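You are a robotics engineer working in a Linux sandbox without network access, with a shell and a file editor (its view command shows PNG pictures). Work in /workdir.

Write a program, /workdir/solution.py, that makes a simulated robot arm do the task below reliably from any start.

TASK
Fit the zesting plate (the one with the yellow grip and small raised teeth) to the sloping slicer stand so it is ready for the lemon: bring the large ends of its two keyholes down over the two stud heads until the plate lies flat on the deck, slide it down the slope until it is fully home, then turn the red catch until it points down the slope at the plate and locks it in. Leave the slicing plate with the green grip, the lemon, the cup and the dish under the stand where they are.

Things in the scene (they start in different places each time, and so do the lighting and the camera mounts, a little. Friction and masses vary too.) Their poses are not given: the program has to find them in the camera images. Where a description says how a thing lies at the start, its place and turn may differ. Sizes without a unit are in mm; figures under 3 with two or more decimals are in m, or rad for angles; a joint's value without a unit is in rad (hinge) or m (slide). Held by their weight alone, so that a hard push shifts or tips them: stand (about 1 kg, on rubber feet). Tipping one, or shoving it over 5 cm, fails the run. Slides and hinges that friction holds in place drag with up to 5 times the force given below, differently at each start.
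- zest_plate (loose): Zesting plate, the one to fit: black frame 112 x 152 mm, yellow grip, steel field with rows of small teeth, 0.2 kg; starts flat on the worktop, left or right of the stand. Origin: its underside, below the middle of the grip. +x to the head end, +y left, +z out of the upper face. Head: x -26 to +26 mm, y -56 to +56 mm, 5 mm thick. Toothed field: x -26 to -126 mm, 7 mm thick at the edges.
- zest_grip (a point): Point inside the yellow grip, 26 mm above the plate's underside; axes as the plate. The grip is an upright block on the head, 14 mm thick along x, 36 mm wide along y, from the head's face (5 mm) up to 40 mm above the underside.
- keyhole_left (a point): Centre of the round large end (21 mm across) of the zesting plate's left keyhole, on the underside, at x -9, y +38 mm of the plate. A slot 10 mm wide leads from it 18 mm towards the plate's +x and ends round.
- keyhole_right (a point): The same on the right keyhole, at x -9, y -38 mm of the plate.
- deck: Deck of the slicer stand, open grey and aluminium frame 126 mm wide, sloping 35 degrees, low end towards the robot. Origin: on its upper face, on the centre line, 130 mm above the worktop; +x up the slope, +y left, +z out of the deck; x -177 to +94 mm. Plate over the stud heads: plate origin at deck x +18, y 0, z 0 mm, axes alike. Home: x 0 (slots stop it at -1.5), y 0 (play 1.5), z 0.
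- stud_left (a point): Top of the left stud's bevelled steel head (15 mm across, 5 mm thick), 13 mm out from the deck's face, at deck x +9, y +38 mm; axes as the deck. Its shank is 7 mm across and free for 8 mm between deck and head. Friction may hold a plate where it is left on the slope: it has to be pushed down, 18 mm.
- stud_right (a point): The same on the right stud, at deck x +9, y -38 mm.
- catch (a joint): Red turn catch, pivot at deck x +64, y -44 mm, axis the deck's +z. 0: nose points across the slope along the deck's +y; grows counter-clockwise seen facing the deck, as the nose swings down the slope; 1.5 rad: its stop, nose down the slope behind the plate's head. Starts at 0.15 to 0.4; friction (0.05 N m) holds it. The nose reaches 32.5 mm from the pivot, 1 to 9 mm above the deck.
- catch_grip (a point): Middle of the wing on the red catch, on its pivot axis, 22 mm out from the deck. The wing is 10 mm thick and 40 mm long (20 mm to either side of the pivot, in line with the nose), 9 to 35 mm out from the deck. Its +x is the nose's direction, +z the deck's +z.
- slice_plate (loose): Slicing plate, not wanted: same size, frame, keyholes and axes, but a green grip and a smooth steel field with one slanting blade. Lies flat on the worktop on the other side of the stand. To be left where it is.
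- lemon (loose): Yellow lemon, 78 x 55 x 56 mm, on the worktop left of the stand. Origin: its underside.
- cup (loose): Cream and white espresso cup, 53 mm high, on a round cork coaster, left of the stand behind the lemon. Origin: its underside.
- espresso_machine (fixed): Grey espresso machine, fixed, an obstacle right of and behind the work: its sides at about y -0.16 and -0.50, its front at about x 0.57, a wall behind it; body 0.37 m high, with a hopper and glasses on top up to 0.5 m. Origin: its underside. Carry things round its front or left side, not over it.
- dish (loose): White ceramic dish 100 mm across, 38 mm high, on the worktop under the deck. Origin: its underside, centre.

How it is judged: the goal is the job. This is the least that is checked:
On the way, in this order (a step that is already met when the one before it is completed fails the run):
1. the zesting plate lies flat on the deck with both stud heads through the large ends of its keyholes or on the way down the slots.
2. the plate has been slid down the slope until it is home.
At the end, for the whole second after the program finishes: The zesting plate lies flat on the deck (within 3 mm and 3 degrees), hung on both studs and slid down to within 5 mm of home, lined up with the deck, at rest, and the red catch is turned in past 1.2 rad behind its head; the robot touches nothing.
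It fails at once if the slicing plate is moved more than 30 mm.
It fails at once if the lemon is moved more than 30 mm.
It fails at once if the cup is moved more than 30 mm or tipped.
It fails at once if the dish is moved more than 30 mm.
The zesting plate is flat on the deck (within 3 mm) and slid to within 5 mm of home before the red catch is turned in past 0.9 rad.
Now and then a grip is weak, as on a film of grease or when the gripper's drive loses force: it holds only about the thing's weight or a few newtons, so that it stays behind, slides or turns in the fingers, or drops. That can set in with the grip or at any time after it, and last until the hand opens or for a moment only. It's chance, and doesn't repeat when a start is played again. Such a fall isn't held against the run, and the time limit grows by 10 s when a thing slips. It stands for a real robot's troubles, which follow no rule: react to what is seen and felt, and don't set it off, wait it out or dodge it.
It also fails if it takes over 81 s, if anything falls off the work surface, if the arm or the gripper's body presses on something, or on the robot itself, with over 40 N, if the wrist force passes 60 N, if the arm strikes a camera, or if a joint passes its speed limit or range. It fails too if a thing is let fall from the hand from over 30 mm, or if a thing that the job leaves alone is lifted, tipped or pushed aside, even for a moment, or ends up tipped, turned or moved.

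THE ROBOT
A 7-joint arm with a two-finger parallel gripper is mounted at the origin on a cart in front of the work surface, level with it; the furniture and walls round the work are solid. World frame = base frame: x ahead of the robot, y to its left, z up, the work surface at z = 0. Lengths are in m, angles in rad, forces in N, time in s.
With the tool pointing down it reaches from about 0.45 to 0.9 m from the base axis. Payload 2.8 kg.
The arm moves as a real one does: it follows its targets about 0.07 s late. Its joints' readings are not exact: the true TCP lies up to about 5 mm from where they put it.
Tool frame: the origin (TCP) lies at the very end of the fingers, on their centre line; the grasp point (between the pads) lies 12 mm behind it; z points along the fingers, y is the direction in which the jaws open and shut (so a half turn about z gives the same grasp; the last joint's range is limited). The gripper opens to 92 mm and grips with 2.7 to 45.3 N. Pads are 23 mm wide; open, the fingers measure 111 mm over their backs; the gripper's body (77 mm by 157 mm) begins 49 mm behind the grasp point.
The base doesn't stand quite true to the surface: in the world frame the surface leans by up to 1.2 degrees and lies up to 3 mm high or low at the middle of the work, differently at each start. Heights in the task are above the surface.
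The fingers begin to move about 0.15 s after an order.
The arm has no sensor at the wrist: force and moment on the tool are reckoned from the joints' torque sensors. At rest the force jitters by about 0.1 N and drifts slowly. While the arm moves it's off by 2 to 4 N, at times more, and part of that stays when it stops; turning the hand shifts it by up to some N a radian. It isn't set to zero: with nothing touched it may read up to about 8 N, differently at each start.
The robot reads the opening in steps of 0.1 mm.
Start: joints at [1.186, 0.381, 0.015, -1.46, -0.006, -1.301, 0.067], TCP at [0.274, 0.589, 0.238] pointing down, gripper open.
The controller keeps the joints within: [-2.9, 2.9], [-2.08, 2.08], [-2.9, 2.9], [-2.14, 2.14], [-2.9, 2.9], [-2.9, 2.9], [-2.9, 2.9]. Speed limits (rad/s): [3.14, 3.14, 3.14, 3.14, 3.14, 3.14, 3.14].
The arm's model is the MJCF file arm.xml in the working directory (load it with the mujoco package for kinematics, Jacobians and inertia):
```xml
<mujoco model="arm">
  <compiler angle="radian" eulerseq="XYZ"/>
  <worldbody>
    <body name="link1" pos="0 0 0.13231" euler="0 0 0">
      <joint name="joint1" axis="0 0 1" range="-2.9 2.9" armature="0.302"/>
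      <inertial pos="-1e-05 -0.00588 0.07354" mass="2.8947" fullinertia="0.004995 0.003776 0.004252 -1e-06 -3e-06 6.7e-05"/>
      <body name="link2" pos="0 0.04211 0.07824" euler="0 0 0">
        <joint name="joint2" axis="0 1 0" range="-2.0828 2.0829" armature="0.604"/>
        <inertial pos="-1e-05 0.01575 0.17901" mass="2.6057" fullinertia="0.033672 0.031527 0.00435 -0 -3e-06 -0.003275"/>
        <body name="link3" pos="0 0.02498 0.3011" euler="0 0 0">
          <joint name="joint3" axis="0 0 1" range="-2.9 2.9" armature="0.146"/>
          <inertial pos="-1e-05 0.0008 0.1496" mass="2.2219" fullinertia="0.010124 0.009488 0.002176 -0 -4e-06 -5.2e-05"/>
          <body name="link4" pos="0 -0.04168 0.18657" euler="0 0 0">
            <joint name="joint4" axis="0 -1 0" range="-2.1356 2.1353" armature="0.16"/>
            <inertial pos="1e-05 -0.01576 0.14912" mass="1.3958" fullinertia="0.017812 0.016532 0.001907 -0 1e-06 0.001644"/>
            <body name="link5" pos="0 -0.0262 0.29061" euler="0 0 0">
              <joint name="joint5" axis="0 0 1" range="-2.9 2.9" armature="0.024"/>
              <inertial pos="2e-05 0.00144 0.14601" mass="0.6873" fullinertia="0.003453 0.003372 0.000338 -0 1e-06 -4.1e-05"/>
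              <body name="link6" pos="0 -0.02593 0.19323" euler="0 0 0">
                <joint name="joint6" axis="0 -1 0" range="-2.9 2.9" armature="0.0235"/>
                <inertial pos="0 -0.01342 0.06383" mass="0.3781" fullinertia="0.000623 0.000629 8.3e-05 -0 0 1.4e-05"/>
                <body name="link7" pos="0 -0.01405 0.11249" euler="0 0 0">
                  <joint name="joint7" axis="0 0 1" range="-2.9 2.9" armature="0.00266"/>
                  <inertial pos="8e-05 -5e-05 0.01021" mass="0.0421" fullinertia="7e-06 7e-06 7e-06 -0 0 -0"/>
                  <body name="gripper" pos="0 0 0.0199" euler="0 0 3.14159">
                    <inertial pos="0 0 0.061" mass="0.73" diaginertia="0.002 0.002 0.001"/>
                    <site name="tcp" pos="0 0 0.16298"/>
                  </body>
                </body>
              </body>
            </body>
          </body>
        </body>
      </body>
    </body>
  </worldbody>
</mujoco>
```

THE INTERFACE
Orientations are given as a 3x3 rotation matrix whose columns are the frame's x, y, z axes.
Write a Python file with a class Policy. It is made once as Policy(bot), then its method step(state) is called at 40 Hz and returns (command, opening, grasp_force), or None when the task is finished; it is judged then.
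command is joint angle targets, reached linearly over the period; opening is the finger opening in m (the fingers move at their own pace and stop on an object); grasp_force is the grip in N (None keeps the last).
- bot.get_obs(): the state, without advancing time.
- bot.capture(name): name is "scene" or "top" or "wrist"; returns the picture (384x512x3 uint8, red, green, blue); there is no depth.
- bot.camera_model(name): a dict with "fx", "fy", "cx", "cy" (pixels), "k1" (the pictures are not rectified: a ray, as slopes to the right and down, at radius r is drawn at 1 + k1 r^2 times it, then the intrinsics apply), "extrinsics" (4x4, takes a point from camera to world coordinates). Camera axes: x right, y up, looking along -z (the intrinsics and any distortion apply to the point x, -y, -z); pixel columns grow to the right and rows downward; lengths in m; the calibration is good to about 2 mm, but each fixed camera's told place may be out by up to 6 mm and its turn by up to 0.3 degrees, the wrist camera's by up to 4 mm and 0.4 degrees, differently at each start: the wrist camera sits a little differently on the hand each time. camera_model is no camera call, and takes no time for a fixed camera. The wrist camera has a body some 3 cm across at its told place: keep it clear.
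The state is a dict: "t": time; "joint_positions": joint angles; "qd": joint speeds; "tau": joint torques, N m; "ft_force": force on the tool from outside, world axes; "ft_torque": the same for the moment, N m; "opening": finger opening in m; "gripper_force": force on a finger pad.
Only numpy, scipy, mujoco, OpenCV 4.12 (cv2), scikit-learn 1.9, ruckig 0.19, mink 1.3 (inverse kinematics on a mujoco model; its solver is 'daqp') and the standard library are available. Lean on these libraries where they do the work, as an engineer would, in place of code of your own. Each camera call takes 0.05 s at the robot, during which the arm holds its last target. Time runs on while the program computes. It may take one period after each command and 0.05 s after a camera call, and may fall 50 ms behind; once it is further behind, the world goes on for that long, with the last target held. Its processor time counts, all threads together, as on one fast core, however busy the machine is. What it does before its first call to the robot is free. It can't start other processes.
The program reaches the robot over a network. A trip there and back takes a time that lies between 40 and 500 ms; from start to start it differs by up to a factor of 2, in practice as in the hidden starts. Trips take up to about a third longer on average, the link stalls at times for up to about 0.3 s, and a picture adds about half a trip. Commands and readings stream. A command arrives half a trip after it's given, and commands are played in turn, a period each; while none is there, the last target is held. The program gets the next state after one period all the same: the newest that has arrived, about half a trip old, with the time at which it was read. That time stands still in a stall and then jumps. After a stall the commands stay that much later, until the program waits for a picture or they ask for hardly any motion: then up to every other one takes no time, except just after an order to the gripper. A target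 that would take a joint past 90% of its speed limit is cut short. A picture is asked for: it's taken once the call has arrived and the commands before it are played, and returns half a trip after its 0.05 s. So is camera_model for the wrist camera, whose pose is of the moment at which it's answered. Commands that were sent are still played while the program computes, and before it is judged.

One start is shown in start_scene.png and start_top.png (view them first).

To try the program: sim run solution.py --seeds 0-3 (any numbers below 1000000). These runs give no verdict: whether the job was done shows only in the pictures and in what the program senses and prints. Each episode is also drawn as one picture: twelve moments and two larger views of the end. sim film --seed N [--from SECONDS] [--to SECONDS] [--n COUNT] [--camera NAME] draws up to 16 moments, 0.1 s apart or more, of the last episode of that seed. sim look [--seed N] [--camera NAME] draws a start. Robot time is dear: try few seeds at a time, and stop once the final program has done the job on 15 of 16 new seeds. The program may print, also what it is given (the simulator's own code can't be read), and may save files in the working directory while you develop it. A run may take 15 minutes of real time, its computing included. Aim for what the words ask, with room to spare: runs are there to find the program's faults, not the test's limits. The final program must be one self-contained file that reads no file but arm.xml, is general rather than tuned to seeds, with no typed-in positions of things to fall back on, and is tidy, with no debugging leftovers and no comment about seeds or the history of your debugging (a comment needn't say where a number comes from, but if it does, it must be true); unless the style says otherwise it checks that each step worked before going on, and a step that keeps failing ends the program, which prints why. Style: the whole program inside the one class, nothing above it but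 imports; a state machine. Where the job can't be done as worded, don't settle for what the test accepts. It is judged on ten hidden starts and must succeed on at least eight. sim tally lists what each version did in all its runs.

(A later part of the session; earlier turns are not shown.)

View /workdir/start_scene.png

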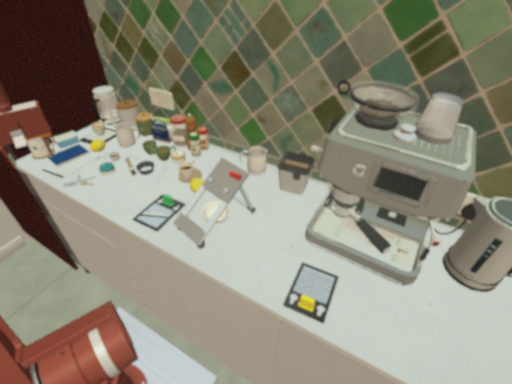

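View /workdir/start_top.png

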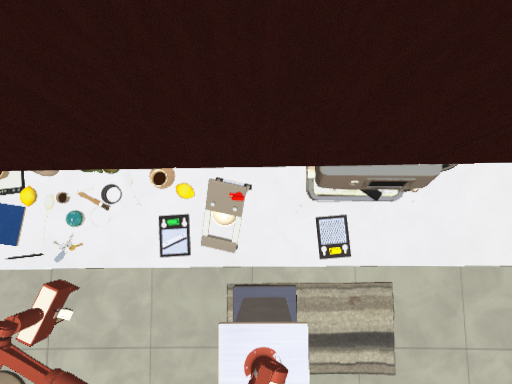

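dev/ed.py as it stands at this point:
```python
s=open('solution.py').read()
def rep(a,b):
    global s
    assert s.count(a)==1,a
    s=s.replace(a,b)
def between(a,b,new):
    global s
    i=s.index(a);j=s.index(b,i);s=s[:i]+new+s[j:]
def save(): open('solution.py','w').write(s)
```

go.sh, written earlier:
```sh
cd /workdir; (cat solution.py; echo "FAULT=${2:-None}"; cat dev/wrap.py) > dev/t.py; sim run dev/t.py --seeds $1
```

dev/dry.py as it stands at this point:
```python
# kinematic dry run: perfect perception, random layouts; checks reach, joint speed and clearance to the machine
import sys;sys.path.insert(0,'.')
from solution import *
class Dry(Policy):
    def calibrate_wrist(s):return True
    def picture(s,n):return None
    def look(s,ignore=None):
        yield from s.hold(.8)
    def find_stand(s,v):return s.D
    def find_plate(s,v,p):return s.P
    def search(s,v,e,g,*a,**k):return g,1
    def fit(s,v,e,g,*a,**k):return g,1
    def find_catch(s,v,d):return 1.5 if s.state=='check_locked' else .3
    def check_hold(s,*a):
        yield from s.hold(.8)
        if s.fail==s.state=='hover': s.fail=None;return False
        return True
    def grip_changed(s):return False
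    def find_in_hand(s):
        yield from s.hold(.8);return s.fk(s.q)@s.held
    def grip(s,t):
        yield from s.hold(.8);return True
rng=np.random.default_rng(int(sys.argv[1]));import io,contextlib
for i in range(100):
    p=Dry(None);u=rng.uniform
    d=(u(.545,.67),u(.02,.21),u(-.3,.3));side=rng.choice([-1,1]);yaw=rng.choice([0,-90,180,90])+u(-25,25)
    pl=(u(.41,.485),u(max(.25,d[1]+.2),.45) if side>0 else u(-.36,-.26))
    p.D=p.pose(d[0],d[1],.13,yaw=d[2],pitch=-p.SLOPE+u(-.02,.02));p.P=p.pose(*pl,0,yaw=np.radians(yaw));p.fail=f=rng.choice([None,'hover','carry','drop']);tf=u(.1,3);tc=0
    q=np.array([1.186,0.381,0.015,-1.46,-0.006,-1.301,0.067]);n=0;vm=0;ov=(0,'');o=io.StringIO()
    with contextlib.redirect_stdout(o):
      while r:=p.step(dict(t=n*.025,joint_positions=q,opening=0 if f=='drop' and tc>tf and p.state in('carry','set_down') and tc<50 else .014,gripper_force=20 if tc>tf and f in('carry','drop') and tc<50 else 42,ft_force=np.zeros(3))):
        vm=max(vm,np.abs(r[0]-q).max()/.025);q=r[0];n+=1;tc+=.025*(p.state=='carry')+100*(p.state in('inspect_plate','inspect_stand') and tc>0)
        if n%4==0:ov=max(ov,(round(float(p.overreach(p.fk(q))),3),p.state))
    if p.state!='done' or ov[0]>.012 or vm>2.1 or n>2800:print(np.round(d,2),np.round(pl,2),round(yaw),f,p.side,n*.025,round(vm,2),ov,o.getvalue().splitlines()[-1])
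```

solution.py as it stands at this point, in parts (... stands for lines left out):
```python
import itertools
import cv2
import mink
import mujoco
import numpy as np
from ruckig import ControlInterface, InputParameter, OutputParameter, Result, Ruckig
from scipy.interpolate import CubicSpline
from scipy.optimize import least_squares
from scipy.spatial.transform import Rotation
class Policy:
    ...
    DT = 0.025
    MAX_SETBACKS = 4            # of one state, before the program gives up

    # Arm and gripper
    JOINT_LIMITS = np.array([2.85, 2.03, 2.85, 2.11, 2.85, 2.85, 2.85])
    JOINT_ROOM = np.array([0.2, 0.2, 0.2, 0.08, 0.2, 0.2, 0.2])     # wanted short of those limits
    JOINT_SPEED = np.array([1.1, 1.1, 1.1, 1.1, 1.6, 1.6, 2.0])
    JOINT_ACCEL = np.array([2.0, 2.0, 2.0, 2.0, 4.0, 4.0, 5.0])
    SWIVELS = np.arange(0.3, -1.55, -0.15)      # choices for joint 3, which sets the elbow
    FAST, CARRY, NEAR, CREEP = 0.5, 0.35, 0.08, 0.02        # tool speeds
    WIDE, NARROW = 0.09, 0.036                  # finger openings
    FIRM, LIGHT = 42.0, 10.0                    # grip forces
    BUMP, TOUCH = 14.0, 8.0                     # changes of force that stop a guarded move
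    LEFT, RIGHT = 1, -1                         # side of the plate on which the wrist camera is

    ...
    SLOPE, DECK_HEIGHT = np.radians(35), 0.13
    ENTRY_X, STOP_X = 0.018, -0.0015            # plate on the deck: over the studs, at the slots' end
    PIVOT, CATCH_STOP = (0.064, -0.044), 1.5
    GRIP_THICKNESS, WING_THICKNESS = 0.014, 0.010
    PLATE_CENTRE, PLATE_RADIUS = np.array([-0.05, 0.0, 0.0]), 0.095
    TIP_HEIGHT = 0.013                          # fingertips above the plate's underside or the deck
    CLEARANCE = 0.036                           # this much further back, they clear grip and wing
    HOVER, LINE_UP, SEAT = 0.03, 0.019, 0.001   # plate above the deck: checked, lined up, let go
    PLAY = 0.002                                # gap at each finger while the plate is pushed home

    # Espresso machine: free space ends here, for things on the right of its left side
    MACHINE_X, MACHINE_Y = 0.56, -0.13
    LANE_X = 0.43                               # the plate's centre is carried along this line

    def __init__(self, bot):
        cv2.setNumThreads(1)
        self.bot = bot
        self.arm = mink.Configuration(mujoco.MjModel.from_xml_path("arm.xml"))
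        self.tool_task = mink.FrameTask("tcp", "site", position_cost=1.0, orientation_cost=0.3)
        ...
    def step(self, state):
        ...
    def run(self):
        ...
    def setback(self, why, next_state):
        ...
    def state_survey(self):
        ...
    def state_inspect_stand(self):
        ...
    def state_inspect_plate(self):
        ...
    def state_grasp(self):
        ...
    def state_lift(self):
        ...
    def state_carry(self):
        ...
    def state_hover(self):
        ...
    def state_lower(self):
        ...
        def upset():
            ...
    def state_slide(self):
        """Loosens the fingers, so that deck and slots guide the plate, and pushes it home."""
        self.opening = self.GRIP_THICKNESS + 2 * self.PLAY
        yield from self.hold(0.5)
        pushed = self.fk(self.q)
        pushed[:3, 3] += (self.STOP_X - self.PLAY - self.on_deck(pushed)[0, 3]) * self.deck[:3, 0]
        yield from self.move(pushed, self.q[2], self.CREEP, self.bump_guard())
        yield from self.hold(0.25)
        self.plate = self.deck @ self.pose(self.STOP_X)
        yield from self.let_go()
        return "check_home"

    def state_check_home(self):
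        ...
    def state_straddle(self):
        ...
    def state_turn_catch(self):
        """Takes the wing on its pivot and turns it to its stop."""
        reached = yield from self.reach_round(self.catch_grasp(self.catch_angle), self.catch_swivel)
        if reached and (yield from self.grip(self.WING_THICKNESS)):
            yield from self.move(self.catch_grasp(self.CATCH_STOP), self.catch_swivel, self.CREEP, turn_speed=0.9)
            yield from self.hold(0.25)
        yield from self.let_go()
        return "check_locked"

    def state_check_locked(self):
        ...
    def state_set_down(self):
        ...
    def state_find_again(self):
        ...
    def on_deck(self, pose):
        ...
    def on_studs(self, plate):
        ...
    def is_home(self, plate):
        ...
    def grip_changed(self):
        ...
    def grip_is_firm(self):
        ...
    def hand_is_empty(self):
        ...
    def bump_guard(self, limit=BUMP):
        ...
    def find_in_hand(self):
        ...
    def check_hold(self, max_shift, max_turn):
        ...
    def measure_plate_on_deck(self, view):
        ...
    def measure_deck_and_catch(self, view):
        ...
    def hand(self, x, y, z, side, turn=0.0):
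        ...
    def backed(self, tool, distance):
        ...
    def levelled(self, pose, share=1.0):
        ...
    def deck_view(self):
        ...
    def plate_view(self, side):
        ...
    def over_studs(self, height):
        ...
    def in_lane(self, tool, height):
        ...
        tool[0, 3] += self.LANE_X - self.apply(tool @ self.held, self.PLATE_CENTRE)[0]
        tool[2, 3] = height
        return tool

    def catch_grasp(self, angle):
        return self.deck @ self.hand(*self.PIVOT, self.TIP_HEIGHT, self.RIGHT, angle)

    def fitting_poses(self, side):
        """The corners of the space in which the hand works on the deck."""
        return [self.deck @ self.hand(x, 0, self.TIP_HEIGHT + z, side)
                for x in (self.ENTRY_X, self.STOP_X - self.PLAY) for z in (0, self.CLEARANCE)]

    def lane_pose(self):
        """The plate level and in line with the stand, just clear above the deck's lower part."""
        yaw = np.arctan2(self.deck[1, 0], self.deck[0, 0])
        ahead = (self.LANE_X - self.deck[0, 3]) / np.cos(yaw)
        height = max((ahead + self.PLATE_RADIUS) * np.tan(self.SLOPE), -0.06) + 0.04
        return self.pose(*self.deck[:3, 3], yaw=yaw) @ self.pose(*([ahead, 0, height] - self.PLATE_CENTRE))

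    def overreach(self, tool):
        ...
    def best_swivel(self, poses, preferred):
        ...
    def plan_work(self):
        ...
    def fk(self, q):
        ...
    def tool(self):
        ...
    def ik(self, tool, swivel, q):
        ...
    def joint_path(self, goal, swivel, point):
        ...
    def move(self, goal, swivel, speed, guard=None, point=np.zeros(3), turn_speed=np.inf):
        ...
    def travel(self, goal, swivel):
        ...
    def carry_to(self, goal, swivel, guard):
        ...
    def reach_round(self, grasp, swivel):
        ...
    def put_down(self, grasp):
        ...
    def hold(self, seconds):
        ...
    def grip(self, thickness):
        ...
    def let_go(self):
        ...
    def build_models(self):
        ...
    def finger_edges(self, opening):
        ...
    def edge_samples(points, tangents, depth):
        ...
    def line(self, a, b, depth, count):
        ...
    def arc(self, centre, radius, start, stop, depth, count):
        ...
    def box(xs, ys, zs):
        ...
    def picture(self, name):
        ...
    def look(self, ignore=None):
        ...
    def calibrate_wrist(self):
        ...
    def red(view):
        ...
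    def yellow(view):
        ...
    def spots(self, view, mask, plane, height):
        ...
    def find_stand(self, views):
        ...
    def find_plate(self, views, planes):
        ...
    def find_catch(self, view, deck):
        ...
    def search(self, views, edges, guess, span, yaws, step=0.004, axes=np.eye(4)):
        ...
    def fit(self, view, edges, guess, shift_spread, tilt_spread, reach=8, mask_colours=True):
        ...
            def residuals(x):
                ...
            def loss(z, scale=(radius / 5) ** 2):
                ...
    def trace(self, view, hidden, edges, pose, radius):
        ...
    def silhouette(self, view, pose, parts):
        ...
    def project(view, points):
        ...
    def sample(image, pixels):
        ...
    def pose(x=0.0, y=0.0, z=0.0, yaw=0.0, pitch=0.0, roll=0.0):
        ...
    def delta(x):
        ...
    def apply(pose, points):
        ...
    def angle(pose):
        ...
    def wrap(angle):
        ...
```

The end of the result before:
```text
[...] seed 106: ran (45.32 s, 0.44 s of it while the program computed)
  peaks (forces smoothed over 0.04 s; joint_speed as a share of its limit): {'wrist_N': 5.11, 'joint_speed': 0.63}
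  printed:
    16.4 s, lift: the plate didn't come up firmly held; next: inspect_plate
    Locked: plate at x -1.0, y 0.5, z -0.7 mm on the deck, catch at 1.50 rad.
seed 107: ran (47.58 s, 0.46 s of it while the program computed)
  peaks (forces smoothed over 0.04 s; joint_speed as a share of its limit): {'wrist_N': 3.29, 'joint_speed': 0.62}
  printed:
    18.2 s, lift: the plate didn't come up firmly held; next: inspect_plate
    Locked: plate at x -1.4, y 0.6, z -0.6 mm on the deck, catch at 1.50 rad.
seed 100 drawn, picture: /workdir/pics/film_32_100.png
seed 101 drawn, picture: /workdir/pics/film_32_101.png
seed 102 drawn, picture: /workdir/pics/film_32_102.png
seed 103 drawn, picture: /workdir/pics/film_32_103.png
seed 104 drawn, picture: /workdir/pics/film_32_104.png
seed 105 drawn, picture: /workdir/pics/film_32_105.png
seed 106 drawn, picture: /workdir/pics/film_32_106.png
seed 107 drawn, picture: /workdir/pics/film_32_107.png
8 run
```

```bash
cd /workdir; mv dev/r_* dev/old; sh dev/go.sh 102; cat dev/r_*.txt
```

View /workdir/pics/film_32_102.png

```text
seed 102: ran (11.39 s, 0.34 s of it while the program computed)
  peaks (forces smoothed over 0.04 s; joint_speed as a share of its limit): {'wrist_N': 1.66, 'joint_speed': 0.22}
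  printed:
    Gave up in state 'inspect_stand': the plate or the stand is out of reach
    dev/r_502005 side -1 [-0.3 -0.7 -0.7]
seed 102 drawn, picture: /workdir/pics/film_33_102.png
1 run
0.0 survey
   hand m=0.83 d [ 1.69 -1.17  2.2 ] [-0.12 -0.   -0.  ]
   hand m=0.99 d [0.15 0.04 0.23] [-0.02 -0.   -0.  ]
0.9 inspect_stand
   deck m=0.85 d [-3.42  1.6  -2.51] [-0.01  0.39  1.27] abs [540.63  -8.66 125.99] [ -6.01 -34.61   1.28]
```

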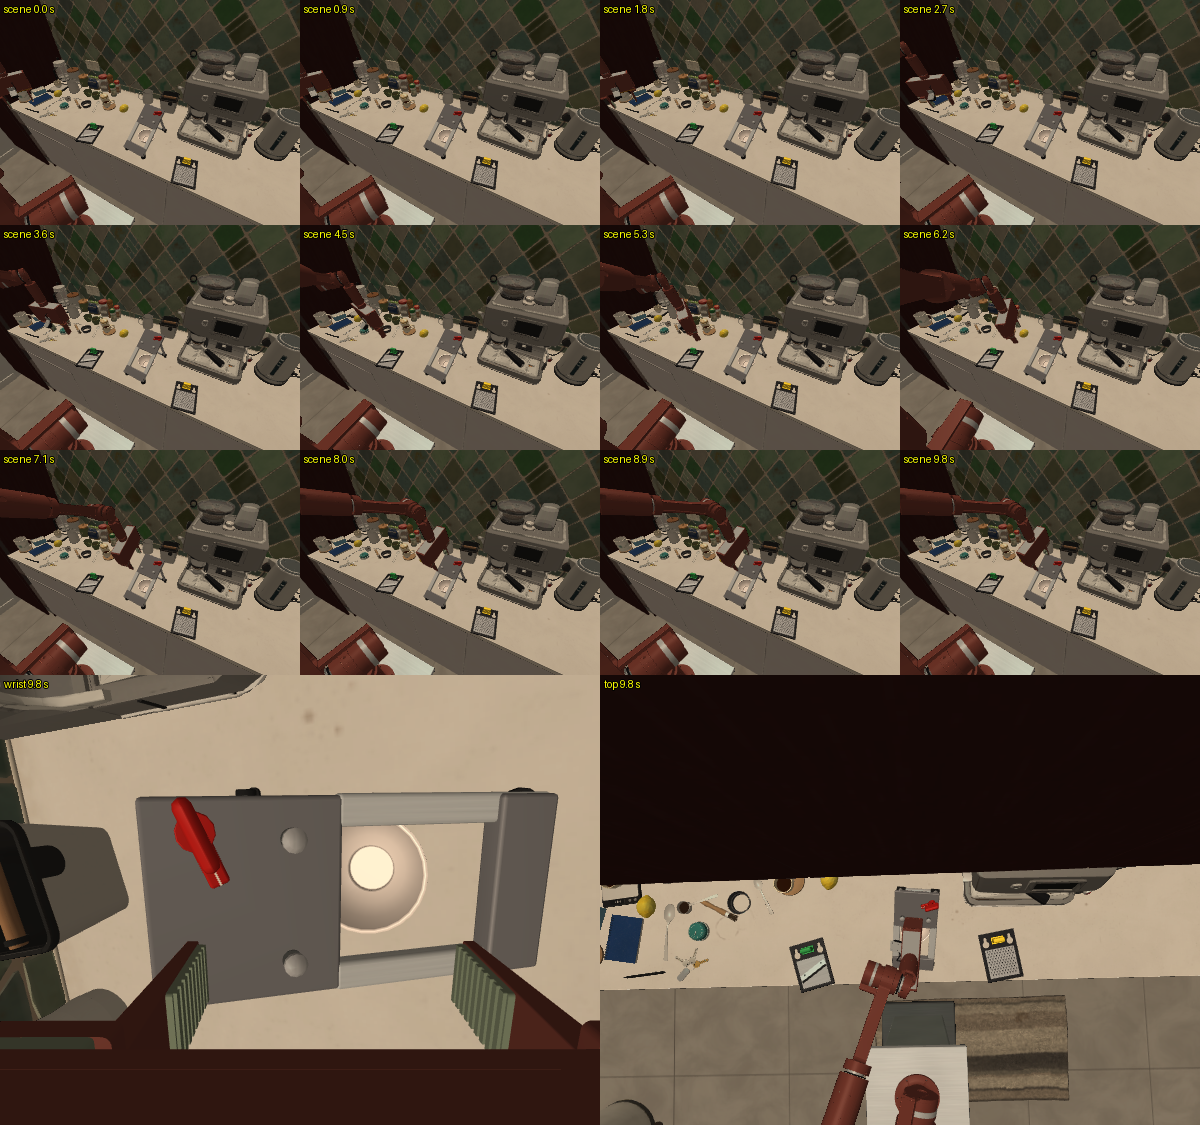

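```bash
cd /workdir; cat > dev/ik3.py <<'E'
import sys;sys.path.insert(0,'.')
from solution import *
np.set_printoptions(precision=3,suppress=True,linewidth=200)
p=Policy(None)
for x,y,yaw in [(.5406,-.009,-.1),(.53,-.02,-.3),(.53,-.02,0),(.53,-.02,.3),(.52,0,0),(.53,.1,0)]:
    D=p.pose(x,y,.126,yaw=yaw,pitch=-p.SLOPE-.01);print(x,y,yaw)
    for lean in (0,-.2,-.35,-.5,.35):
        P=[D@p.pose(a,0,.025+z,roll=lean)@p.hand(0,0,-.012,-1) for a,z in((.018,.036),(-.0035,.036),(-.0035,0),(.018,0))]
        if lean==0:P+=[D@p.hand(.03,0,.055,-1),D@p.hand(.064,-.044,.049,-1)]
        q=np.array([0,.3,0,-1.9,0,-.7,0]);R=[]
        for sw in np.arange(0.3,-1.9,-.05):
            F=[q]
            for T in P:F.append(p.ik(T,sw,F[-1]))
            q=F[1];F=np.array(F[1:]);R.append((np.abs(F[:,3]).max(),sw,np.abs(F[:,3]),F[1]))
        b=min(R,key=lambda r:r[0]);print('  ',lean,round(b[1],2),b[2],b[3])
E
python dev/ik3.py
```

```text
0.5406 -0.009 -0.1
   0 -1.65 [2.07  2.118 2.105 2.057 2.045 1.971] [ 1.258  0.996 -1.65  -2.118  1.539 -0.915  0.625]
   -0.2 -1.7 [2.05  2.097 2.081 2.035] [ 1.313  1.21  -1.7   -2.097  1.47  -0.9    0.836]
   -0.35 -1.75 [2.024 2.07  2.052 2.007] [ 1.315  1.403 -1.75  -2.07   1.431 -0.95   0.978]
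   -0.5 -1.75 [1.99  2.033 2.012 1.969] [ 1.335  1.509 -1.75  -2.033  1.312 -0.936  1.154]
   0.35 -1.5 [2.059 2.107 2.091 2.044] [ 1.005  0.728 -1.5   -2.107  1.603 -1.108  0.307]
0.53 -0.02 -0.3
   0 -1.7 [2.077 2.122 2.111 2.066 2.052 2.003] [ 1.292  1.135 -1.7   -2.122  1.509 -0.931  0.894]
   -0.2 -1.75 [2.03  2.073 2.06  2.017] [ 1.302  1.355 -1.75  -2.073  1.413 -0.982  1.105]
   -0.35 -1.75 [1.987 2.028 2.012 1.971] [ 1.316  1.452 -1.75  -2.028  1.285 -0.983  1.277]
   -0.5 -1.8 [1.938 1.977 1.959 1.92 ] [ 1.284  1.613 -1.8   -1.977  1.234 -1.073  1.381]
   0.35 -1.55 [2.116 2.163 2.15  2.102] [ 1.169  0.694 -1.55  -2.163  1.592 -0.899  0.517]
0.53 -0.02 0
   0 -1.65 [2.092 2.14  2.127 2.079 2.066 1.977] [ 1.206  0.94  -1.65  -2.14   1.566 -0.961  0.437]
   -0.2 -1.7 [2.091 2.139 2.124 2.077] [ 1.29   1.14  -1.7   -2.139  1.528 -0.899  0.627]
   -0.35 -1.7 [2.078 2.125 2.107 2.06 ] [ 1.344  1.251 -1.7   -2.125  1.433 -0.832  0.811]
   -0.5 -1.75 [2.055 2.1   2.079 2.034] [ 1.338  1.464 -1.75  -2.1    1.412 -0.895  0.946]
   0.35 -1.5 [2.046 2.092 2.078 2.032] [ 0.896  0.764 -1.5   -2.092  1.599 -1.258  0.172]
0.53 -0.02 0.3
   0 -1.55 [2.059 2.102 2.093 2.05  2.035 1.917] [ 1.049  0.758 -1.55  -2.102  1.516 -1.038  0.065]
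   -0.2 -1.6 [2.107 2.152 2.141 2.096] [ 1.24   0.812 -1.6   -2.152  1.507 -0.8    0.196]
   -0.35 -1.65 [2.129 2.176 2.163 2.116] [ 1.307  0.996 -1.65  -2.176  1.566 -0.764  0.283]
   -0.5 -1.65 [2.14  2.186 2.168 2.122] [ 1.377  1.12  -1.65  -2.186  1.534 -0.664  0.435]
   0.35 -1.5 [1.94 1.98 1.97 1.93] [ 0.665  0.95  -1.5   -1.98   1.614 -1.649 -0.117]
0.52 0 0
   0 -1.45 [2.216 2.197 2.149 2.102 2.134 2.014] [ 1.571  0.306 -1.45  -2.197  0.681 -0.308  1.192]
   -0.2 -1.7 [2.106 2.154 2.14  2.092] [ 1.371  1.129 -1.7   -2.154  1.481 -0.864  0.704]
   -0.35 -1.75 [2.089 2.135 2.119 2.073] [ 1.373  1.348 -1.75  -2.135  1.47  -0.919  0.838]
   -0.5 -1.75 [2.062 2.107 2.087 2.042] [ 1.4    1.471 -1.75  -2.107  1.367 -0.897  1.017]
   0.35 -1.5 [2.078 2.124 2.11  2.064] [ 0.998  0.689 -1.5   -2.124  1.562 -1.156  0.215]
0.53 0.1 0
   0 -1.65 [2.067 2.113 2.1   2.053 2.042 1.981] [ 1.507  1.022 -1.65  -2.113  1.483 -0.863  0.801]
   -0.2 -1.7 [2.031 2.076 2.061 2.016] [ 1.535  1.25  -1.7   -2.076  1.397 -0.895  1.018]
   -0.35 -1.75 [1.994 2.038 2.02  1.977] [ 1.524  1.436 -1.75  -2.038  1.35  -0.967  1.153]
   -0.5 -1.8 [1.951 1.993 1.973 1.932] [ 1.5    1.602 -1.8   -1.993  1.297 -1.043  1.272]
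   0.35 -1.5 [2.085 2.132 2.117 2.07 ] [ 1.313  0.661 -1.5   -2.132  1.571 -0.94   0.435]
```

```bash
cd /workdir; rm -f dev/ls.txt; for s in $(seq 200 263); do sim look --seed $s --camera top | awk '{print $2}' >> dev/ls.txt; done; python -c "
import cv2,numpy as np
ims=[cv2.resize(cv2.imread(f.strip())[150:285,185:375],None,fx=1.32,fy=1.32,interpolation=cv2.INTER_CUBIC) for f in open('dev/ls.txt')]
cv2.imwrite('dev/m.png',np.vstack([np.hstack(ims[i*8:i*8+8]) for i in range(8)]))"
```

View /workdir/dev/m.png

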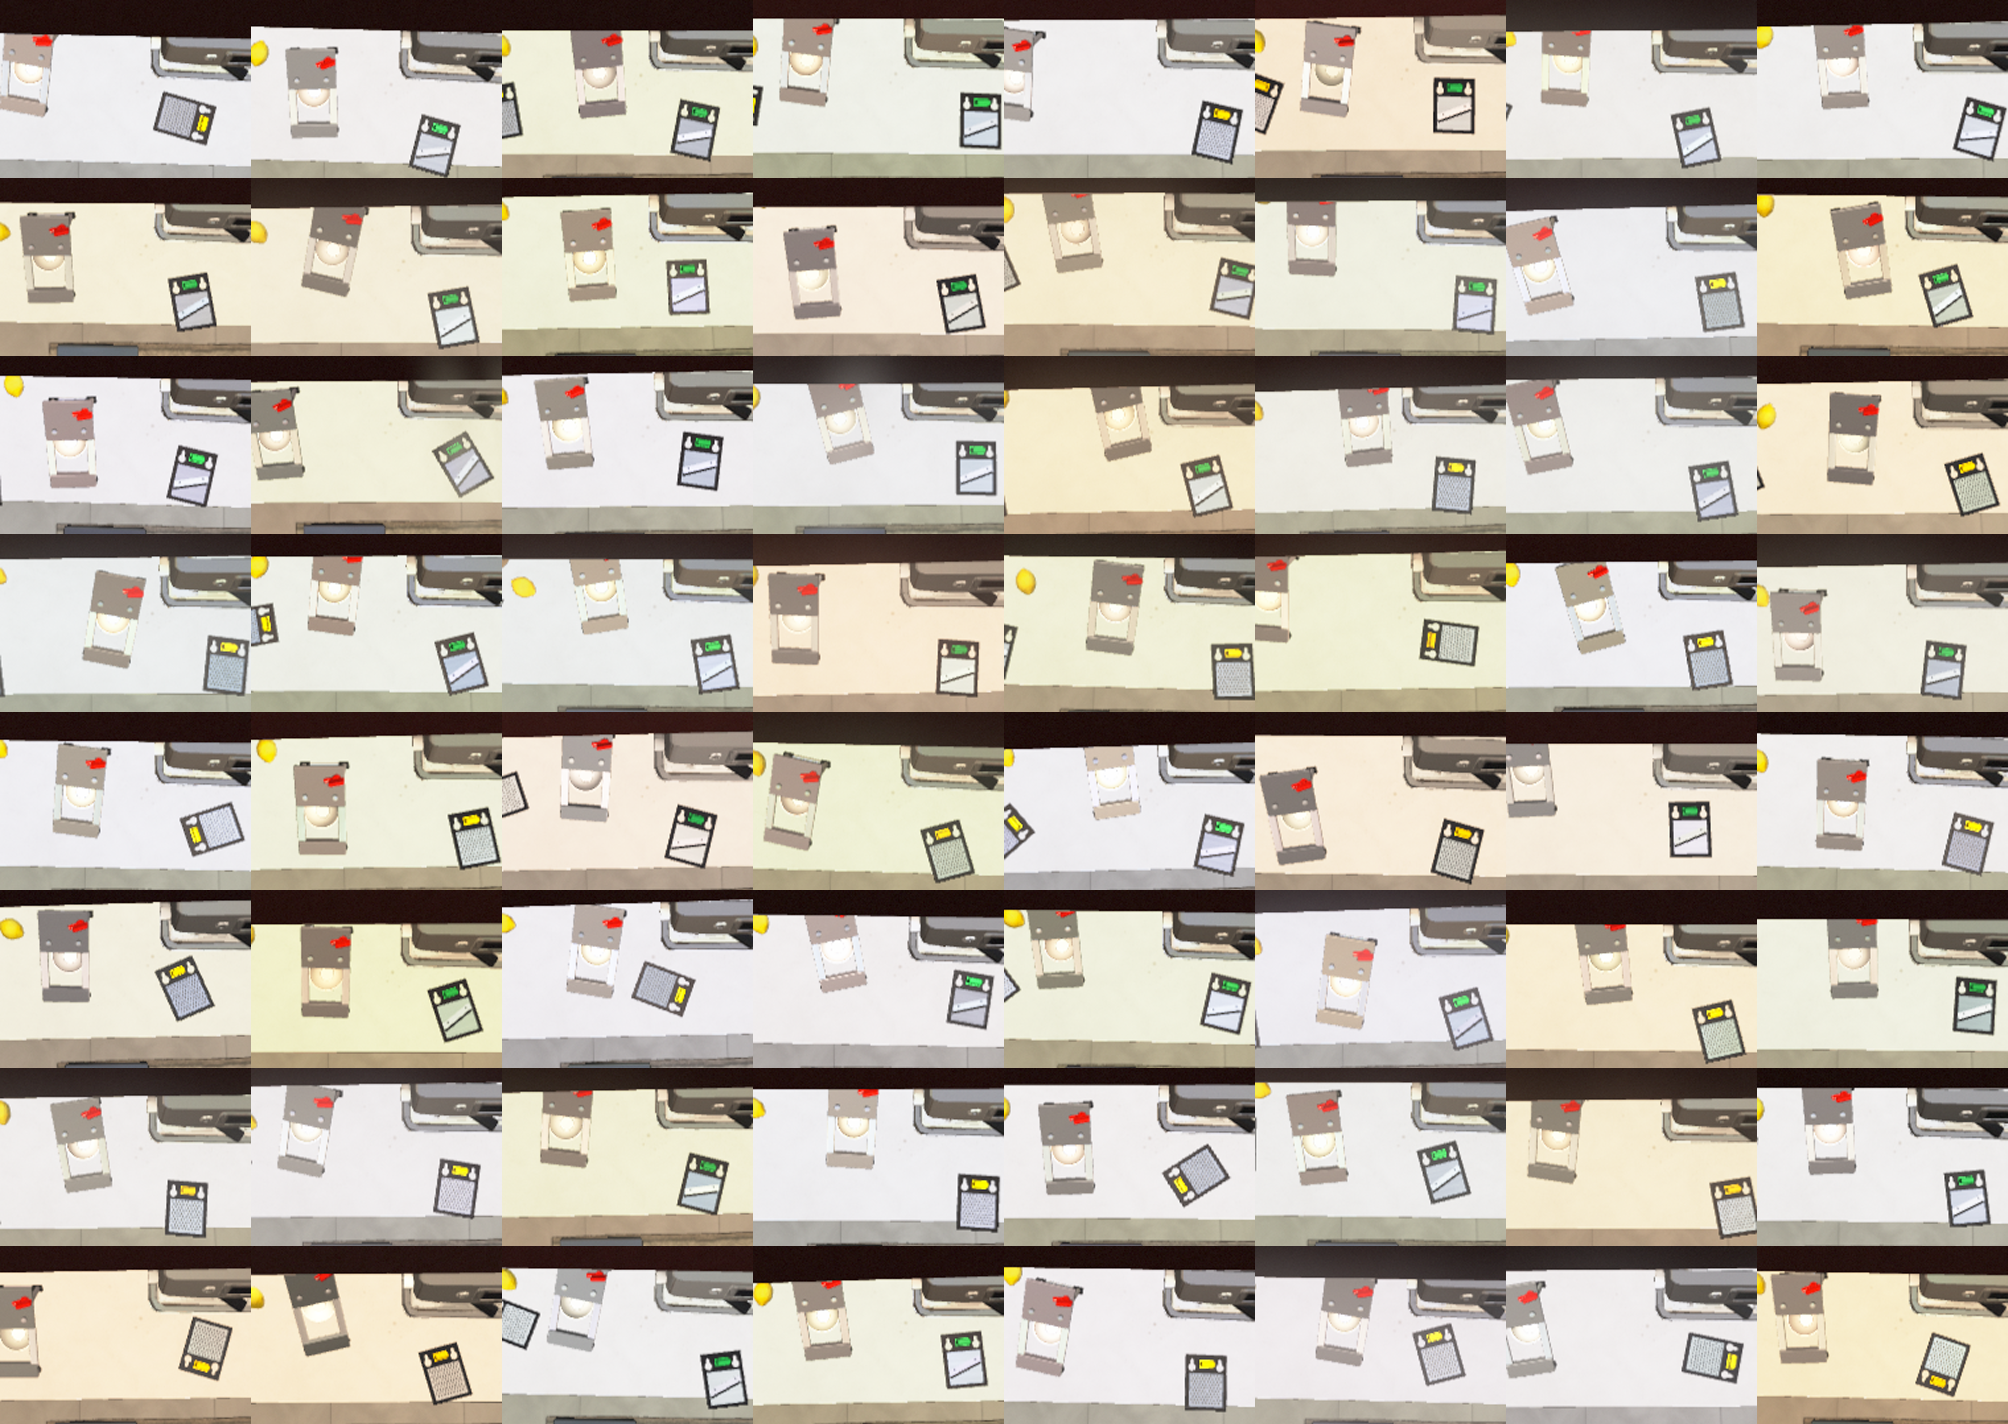

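```bash
cd /workdir; python - <<'E'
import sys,pickle;sys.path.insert(0,'.')
from solution import *
D=pickle.load(open('dev/r_502005.pkl','rb'));P=Policy
out=[]
for i,(x0,y0,w,h) in((1,(290,150,140,105)),(2,(280,90,240,180))):
    v=D['views'][i][3];k=960/w
    im=cv2.resize(v['rgb'][y0:y0+h,x0:x0+w,::-1],None,fx=k,fy=k,interpolation=cv2.INTER_CUBIC)
    def L(a,b,c):
        u=(P.project(v,np.linspace(a,b,10))-[x0,y0]+.5)*k;cv2.polylines(im,[u.astype(np.int32)],False,c,1,cv2.LINE_AA)
    for z,c in((0,(255,0,0)),(.25,(0,255,0)),(.37,(0,0,255))):
        L((.57,-.16,z),(.9,-.16,z),c);L((.57,-.16,z),(.57,-.5,z),c)
    L((.57,-.16,0),(.57,-.16,.37),(0,255,255))
    out.append(im)
cv2.imwrite('dev/m.png',np.hstack(out))
E
```

View /workdir/dev/m.png

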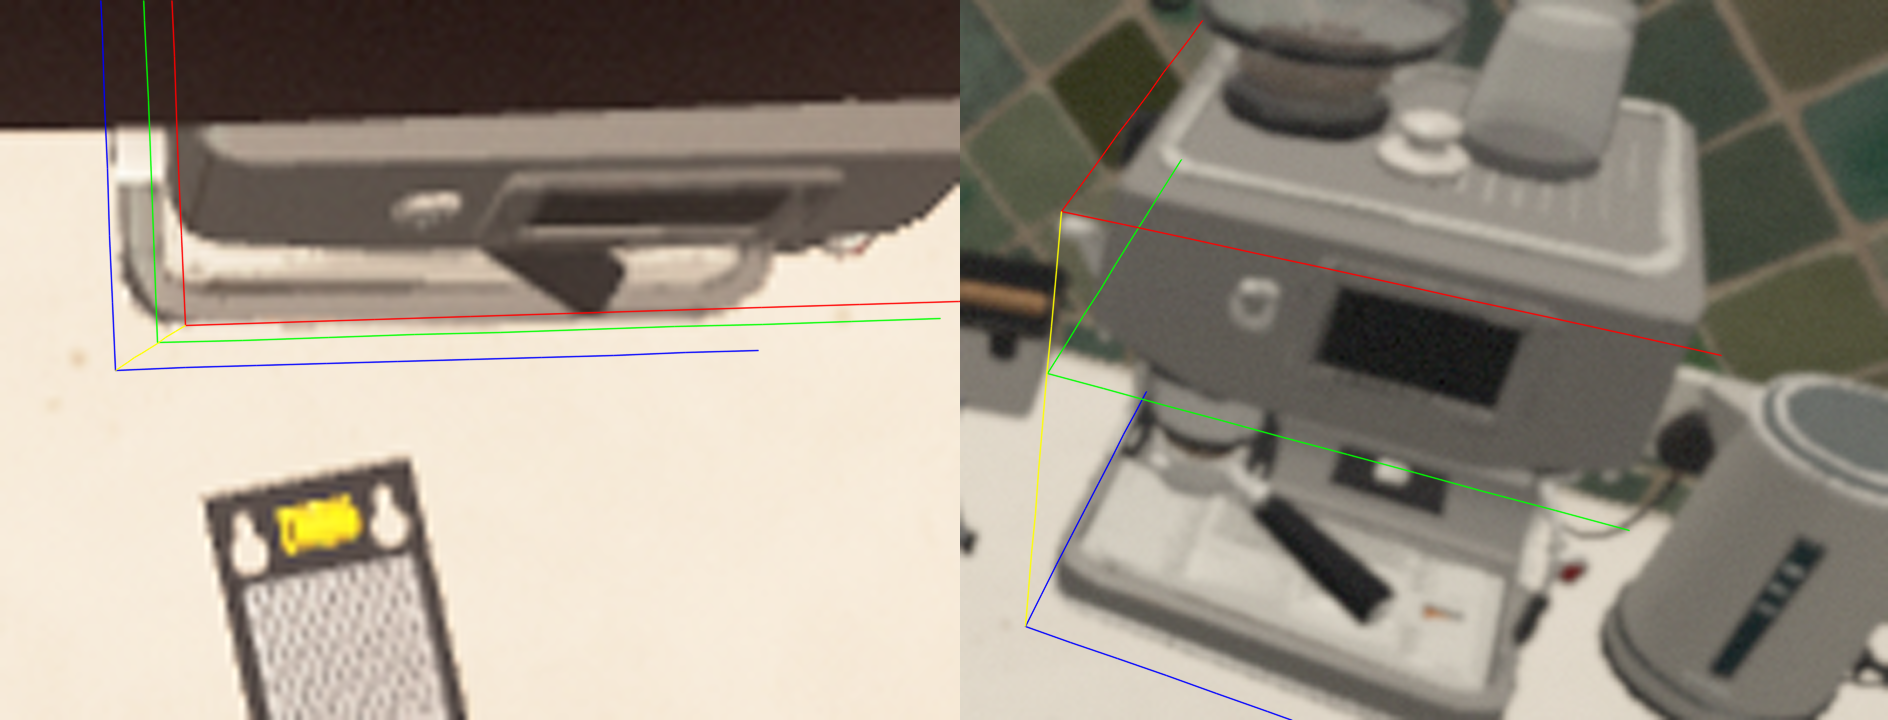

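```bash
cd /workdir; python - <<'E'
import sys;sys.path.insert(0,'dev')
from ed import *
rep("np.arange(0.3, -1.55, -0.15) ","np.arange(0.3, -1.70, -0.15) ")
between("        pushed = self.fk(self.q)\n","        yield from self.hold(0.25)\n        self.plate = self.deck",'''        yield from self.move(self.pushed_home(self.fk(self.q)), self.q[2], self.CREEP, self.bump_guard())
''')
between("    def fitting_poses","    def lane_pose",'''    def pushed_home(self, tool):
        """The tool pose once it has pushed the plate home. The hand rises a little from the slope's
        angle as it goes, which keeps the wrist from coming too near the base."""
        local = self.on_deck(tool)
        pushed = self.pose(pitch=self.PUSH_TILT) @ local
        pushed[:3, 3] = self.STOP_X - self.PLAY, *local[1:3, 3]
        return self.deck @ pushed

    def fitting_poses(self, side):
        """The corners of the space in which the hand works on the deck."""
        seated = self.deck @ self.hand(self.ENTRY_X, 0, self.TIP_HEIGHT, side)
        return [self.backed(tool, back) for tool in (seated, self.pushed_home(seated)) for back in (0, self.CLEARANCE)]

''')
rep("\n\n    # Espresso machine:","\n    PUSH_TILT = 0.07                            # tilt of the hand on the grip that this gap allows\n\n    # Espresso machine:")
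save()
s=open('dev/dry.py').read()
s=s.replace("u(.545,.67),u(.02,.21)","rng.choice([u(.53,.55),u(.53,.67)]),rng.choice([u(-.025,.03),u(-.02,.22)])").replace("ov[0]>.012 or ","").replace("u(.41,.485)","u(.41,.53)").replace("u(-.36,-.26)","u(-.4,-.21)")
s=s.replace("vm=max(vm,","q4=max(globals().get('q4',0),abs(q[3]));vm=max(vm,")+"print('q4',q4)\n"
open('dev/dry.py','w').write(s)
E
for i in 1 2 3 4; do OMP_NUM_THREADS=1 python dev/dry.py $i > dev/dry$i.txt 2>&1 & done; wait; cat dev/dry?.txt
```

```text
[ 0.54  0.01 -0.14] [0.47 0.4 ] -90 drop -1 8.825000000000001 0.89 (0.0, 'inspect_stand') Gave up in state 'inspect_stand': no path within the joint limits
[0.54 0.03 0.18] [0.47 0.43] 73 drop -1 3.8000000000000003 2.56 (0.0, 'inspect_stand') Gave up in state 'inspect_stand': no path within the joint limits
[ 0.55 -0.02  0.1 ] [ 0.51 -0.26] 184 hover -1 13.75 0.95 (0.0, 'inspect_stand') Gave up in state 'inspect_stand': no path within the joint limits
[0.54 0.03 0.15] [0.52 0.25] -105 hover -1 12.5 0.85 (0.0, 'inspect_stand') Gave up in state 'inspect_stand': no path within the joint limits
[ 0.53 -0.02  0.06] [ 0.44 -0.38] -12 hover -1 7.275 0.79 (0.0, 'inspect_stand') Gave up in state 'inspect_stand': no path within the joint limits
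[ 0.53  0.01 -0.02] [0.48 0.26] 7 drop -1 5.775 1.4 (0.0, 'inspect_stand') Gave up in state 'inspect_stand': no path within the joint limits
[ 0.53 -0.02 -0.14] [0.44 0.31] 195 hover -1 9.850000000000001 0.89 (0.0, 'inspect_stand') Gave up in state 'inspect_stand': no path within the joint limits
[ 0.54  0.02 -0.01] [0.47 0.26] -84 carry -1 5.25 0.91 (0.0, 'inspect_stand') Gave up in state 'inspect_stand': no path within the joint limits
[ 0.54  0.02 -0.11] [0.45 0.27] -78 drop -1 4.800000000000001 1.05 (0.0, 'inspect_stand') Gave up in state 'inspect_stand': no path within the joint limits
[ 0.54 -0.    0.22] [ 0.49 -0.24] -92 drop -1 3.1500000000000004 2.27 (0.0, 'inspect_stand') Gave up in state 'inspect_stand': no path within the joint limits
[ 0.55 -0.02 -0.21] [0.52 0.43] -12 drop -1 3.1 1.61 (0.0, 'inspect_stand') Gave up in state 'inspect_stand': no path within the joint limits
[ 0.53 -0.02 -0.15] [0.51 0.42] 12 hover -1 8.450000000000001 0.9 (0.0, 'inspect_stand') Gave up in state 'inspect_stand': no path within the joint limits
[0.53 0.06 0.22] [0.5  0.31] 67 hover -1 5.4750000000000005 0.88 (0.0, 'inspect_stand') Gave up in state 'inspect_stand': no path within the joint limits
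[0.55 0.   0.21] [ 0.5  -0.27] 93 carry -1 11.350000000000001 0.84 (0.0, 'inspect_stand') Gave up in state 'inspect_stand': no path within the joint limits
[ 0.54 -0.01 -0.08] [0.45 0.34] -108 drop -1 3.125 1.48 (0.0, 'inspect_stand') Gave up in state 'inspect_stand': no path within the joint limits
[0.54 0.01 0.05] [0.49 0.26] 86 carry -1 12.075000000000001 0.82 (0.0, 'inspect_stand') Gave up in state 'inspect_stand': no path within the joint limits
[ 0.54 -0.    0.11] [ 0.41 -0.39] 15 drop -1 3.2 2.1 (0.0, 'inspect_stand') Gave up in state 'inspect_stand': no path within the joint limits
[0.54 0.02 0.09] [ 0.52 -0.36] 192 None -1 12.675 0.85 (0.0, 'inspect_stand') Gave up in state 'inspect_stand': no path within the joint limits
q4 2.0917081428960387
[ 0.53  0.02 -0.01] [ 0.52 -0.26] 180 carry -1 5.75 1.1 (0.0, 'inspect_stand') Gave up in state 'inspect_stand': no path within the joint limits
[0.54 0.02 0.29] [ 0.44 -0.28] 69 carry -1 13.200000000000001 0.91 (0.0, 'inspect_stand') Gave up in state 'inspect_stand': no path within the joint limits
[0.54 0.03 0.28] [0.46 0.31] 78 hover -1 5.4 1.85 (0.0, 'inspect_stand') Gave up in state 'inspect_stand': no path within the joint limits
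[0.54 0.01 0.09] [ 0.48 -0.37] 22 None -1 6.4 0.89 (0.0, 'inspect_stand') Gave up in state 'inspect_stand': no path within the joint limits
[ 0.54 -0.02 -0.24] [0.43 0.27] -103 hover -1 3.2 1.61 (0.0, 'inspect_stand') Gave up in state 'inspect_stand': no path within the joint limits
[ 0.54  0.01 -0.13] [ 0.43 -0.3 ] 84 hover -1 5.15 1.09 (0.0, 'inspect_stand') Gave up in state 'inspect_stand': no path within the joint limits
[ 0.54  0.02 -0.12] [0.48 0.42] 194 hover -1 3.75 1.18 (0.0, 'inspect_stand') Gave up in state 'inspect_stand': no path within the joint limits
[ 0.54 -0.02 -0.23] [0.5  0.35] 176 hover -1 4.55 1.09 (0.0, 'inspect_stand') Gave up in state 'inspect_stand': no path within the joint limits
[ 0.54 -0.   -0.05] [ 0.53 -0.24] -83 drop -1 3.4000000000000004 1.68 (0.0, 'inspect_stand') Gave up in state 'inspect_stand': no path within the joint limits
[ 0.55  0.   -0.16] [ 0.42 -0.37] 0 None -1 8.85 1.04 (0.0, 'inspect_stand') Gave up in state 'inspect_stand': no path within the joint limits
[0.54 0.02 0.17] [0.44 0.4 ] 205 carry -1 5.9 1.75 (0.0, 'inspect_stand') Gave up in state 'inspect_stand': no path within the joint limits
[ 0.55 -0.01  0.03] [ 0.48 -0.28] 104 None -1 2.975 1.5 (0.0, 'inspect_stand') Gave up in state 'inspect_stand': no path within the joint limits
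[ 0.54  0.   -0.19] [0.47 0.42] 101 carry -1 3.325 1.45 (0.0, 'inspect_stand') Gave up in state 'inspect_stand': no path within the joint limits
q4 2.111547061376279
[ 0.53  0.   -0.04] [0.5  0.27] -107 drop -1 4.325 2.49 (0.0, 'inspect_stand') Gave up in state 'inspect_stand': no path within the joint limits
[0.54 0.02 0.19] [0.52 0.27] 103 hover -1 3.975 1.06 (0.0, 'inspect_stand') Gave up in state 'inspect_stand': no path within the joint limits
[ 0.54 -0.02  0.04] [0.51 0.4 ] 202 carry -1 5.625 0.76 (0.0, 'inspect_stand') Gave up in state 'inspect_stand': no path within the joint limits
[0.55 0.   0.08] [ 0.45 -0.26] 175 hover -1 11.5 0.8 (0.0, 'inspect_stand') Gave up in state 'inspect_stand': no path within the joint limits
[0.54 0.   0.19] [0.5  0.26] 170 hover -1 8.1 0.83 (0.0, 'inspect_stand') Gave up in state 'inspect_stand': no path within the joint limits
[ 0.55 -0.    0.17] [ 0.42 -0.36] -9 drop -1 4.625 0.88 (0.0, 'inspect_stand') Gave up in state 'inspect_stand': no path within the joint limits
[0.53 0.03 0.24] [0.49 0.26] 66 carry -1 12.275 1.04 (0.0, 'inspect_stand') Gave up in state 'inspect_stand': no path within the joint limits
[ 0.53 -0.02 -0.04] [ 0.47 -0.34] -19 carry -1 9.850000000000001 1.46 (0.0, 'inspect_stand') Gave up in state 'inspect_stand': no path within the joint limits
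[0.54 0.06 0.02] [0.48 0.43] 78 drop -1 3.2750000000000004 1.85 (0.0, 'inspect_stand') Gave up in state 'inspect_stand': no path within the joint limits
[ 0.55 -0.02  0.06] [ 0.5  -0.38] 22 carry -1 6.050000000000001 0.71 (0.0, 'inspect_stand') Gave up in state 'inspect_stand': no path within the joint limits
[0.53 0.01 0.09] [0.53 0.31] -92 None -1 0.025 0 (0, '') Gave up in state 'inspect_stand': no path within the joint limits
q4 2.091501018083366
[ 0.55 -0.02  0.  ] [ 0.48 -0.24] -7 drop -1 9.975000000000001 0.74 (0.0, 'inspect_stand') Gave up in state 'inspect_stand': no path within the joint limits
[ 0.53  0.01 -0.15] [0.48 0.43] 162 drop -1 11.200000000000001 0.86 (0.0, 'inspect_stand') Gave up in state 'inspect_stand': no path within the joint limits
[0.55 0.01 0.25] [0.48 0.35] 0 hover -1 5.125 1.23 (0.0, 'inspect_stand') Gave up in state 'inspect_stand': no path within the joint limits
[ 0.53 -0.    0.12] [0.46 0.35] 189 carry -1 10.200000000000001 1.3 (0.0, 'inspect_stand') Gave up in state 'inspect_stand': no path within the joint limits
[ 0.54 -0.   -0.06] [ 0.47 -0.38] 105 None -1 5.425000000000001 0.95 (0.0, 'inspect_stand') Gave up in state 'inspect_stand': no path within the joint limits
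[ 0.54  0.   -0.17] [ 0.47 -0.27] 187 None -1 3.1 1.49 (0.0, 'inspect_stand') Gave up in state 'inspect_stand': no path within the joint limits
[ 0.55 -0.01 -0.  ] [ 0.53 -0.36] -108 carry -1 3.45 1.78 (0.0, 'inspect_stand') Gave up in state 'inspect_stand': no path within the joint limits
[ 0.54 -0.01 -0.14] [ 0.52 -0.33] -88 carry -1 5.6000000000000005 1.04 (0.0, 'inspect_stand') Gave up in state 'inspect_stand': no path within the joint limits
[ 0.55  0.   -0.08] [ 0.47 -0.3 ] -112 carry -1 4.7 0.89 (0.0, 'inspect_stand') Gave up in state 'inspect_stand': no path within the joint limits
[ 0.54 -0.01 -0.07] [ 0.45 -0.32] 105 None -1 3.6500000000000004 1.19 (0.0, 'inspect_stand') Gave up in state 'inspect_stand': no path within the joint limits
[0.53 0.02 0.03] [0.43 0.44] 181 carry -1 4.2250000000000005 1.49 (0.0, 'inspect_stand') Gave up in state 'inspect_stand': no path within the joint limits
[ 0.53  0.01 -0.24] [0.46 0.31] -20 drop -1 5.7 1.05 (0.0, 'inspect_stand') Gave up in state 'inspect_stand': no path within the joint limits
[ 0.54  0.02 -0.01] [ 0.51 -0.36] -105 carry -1 12.875 0.85 (0.0, 'inspect_stand') Gave up in state 'inspect_stand': no path within the joint limits
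q4 2.0974978709089163
```

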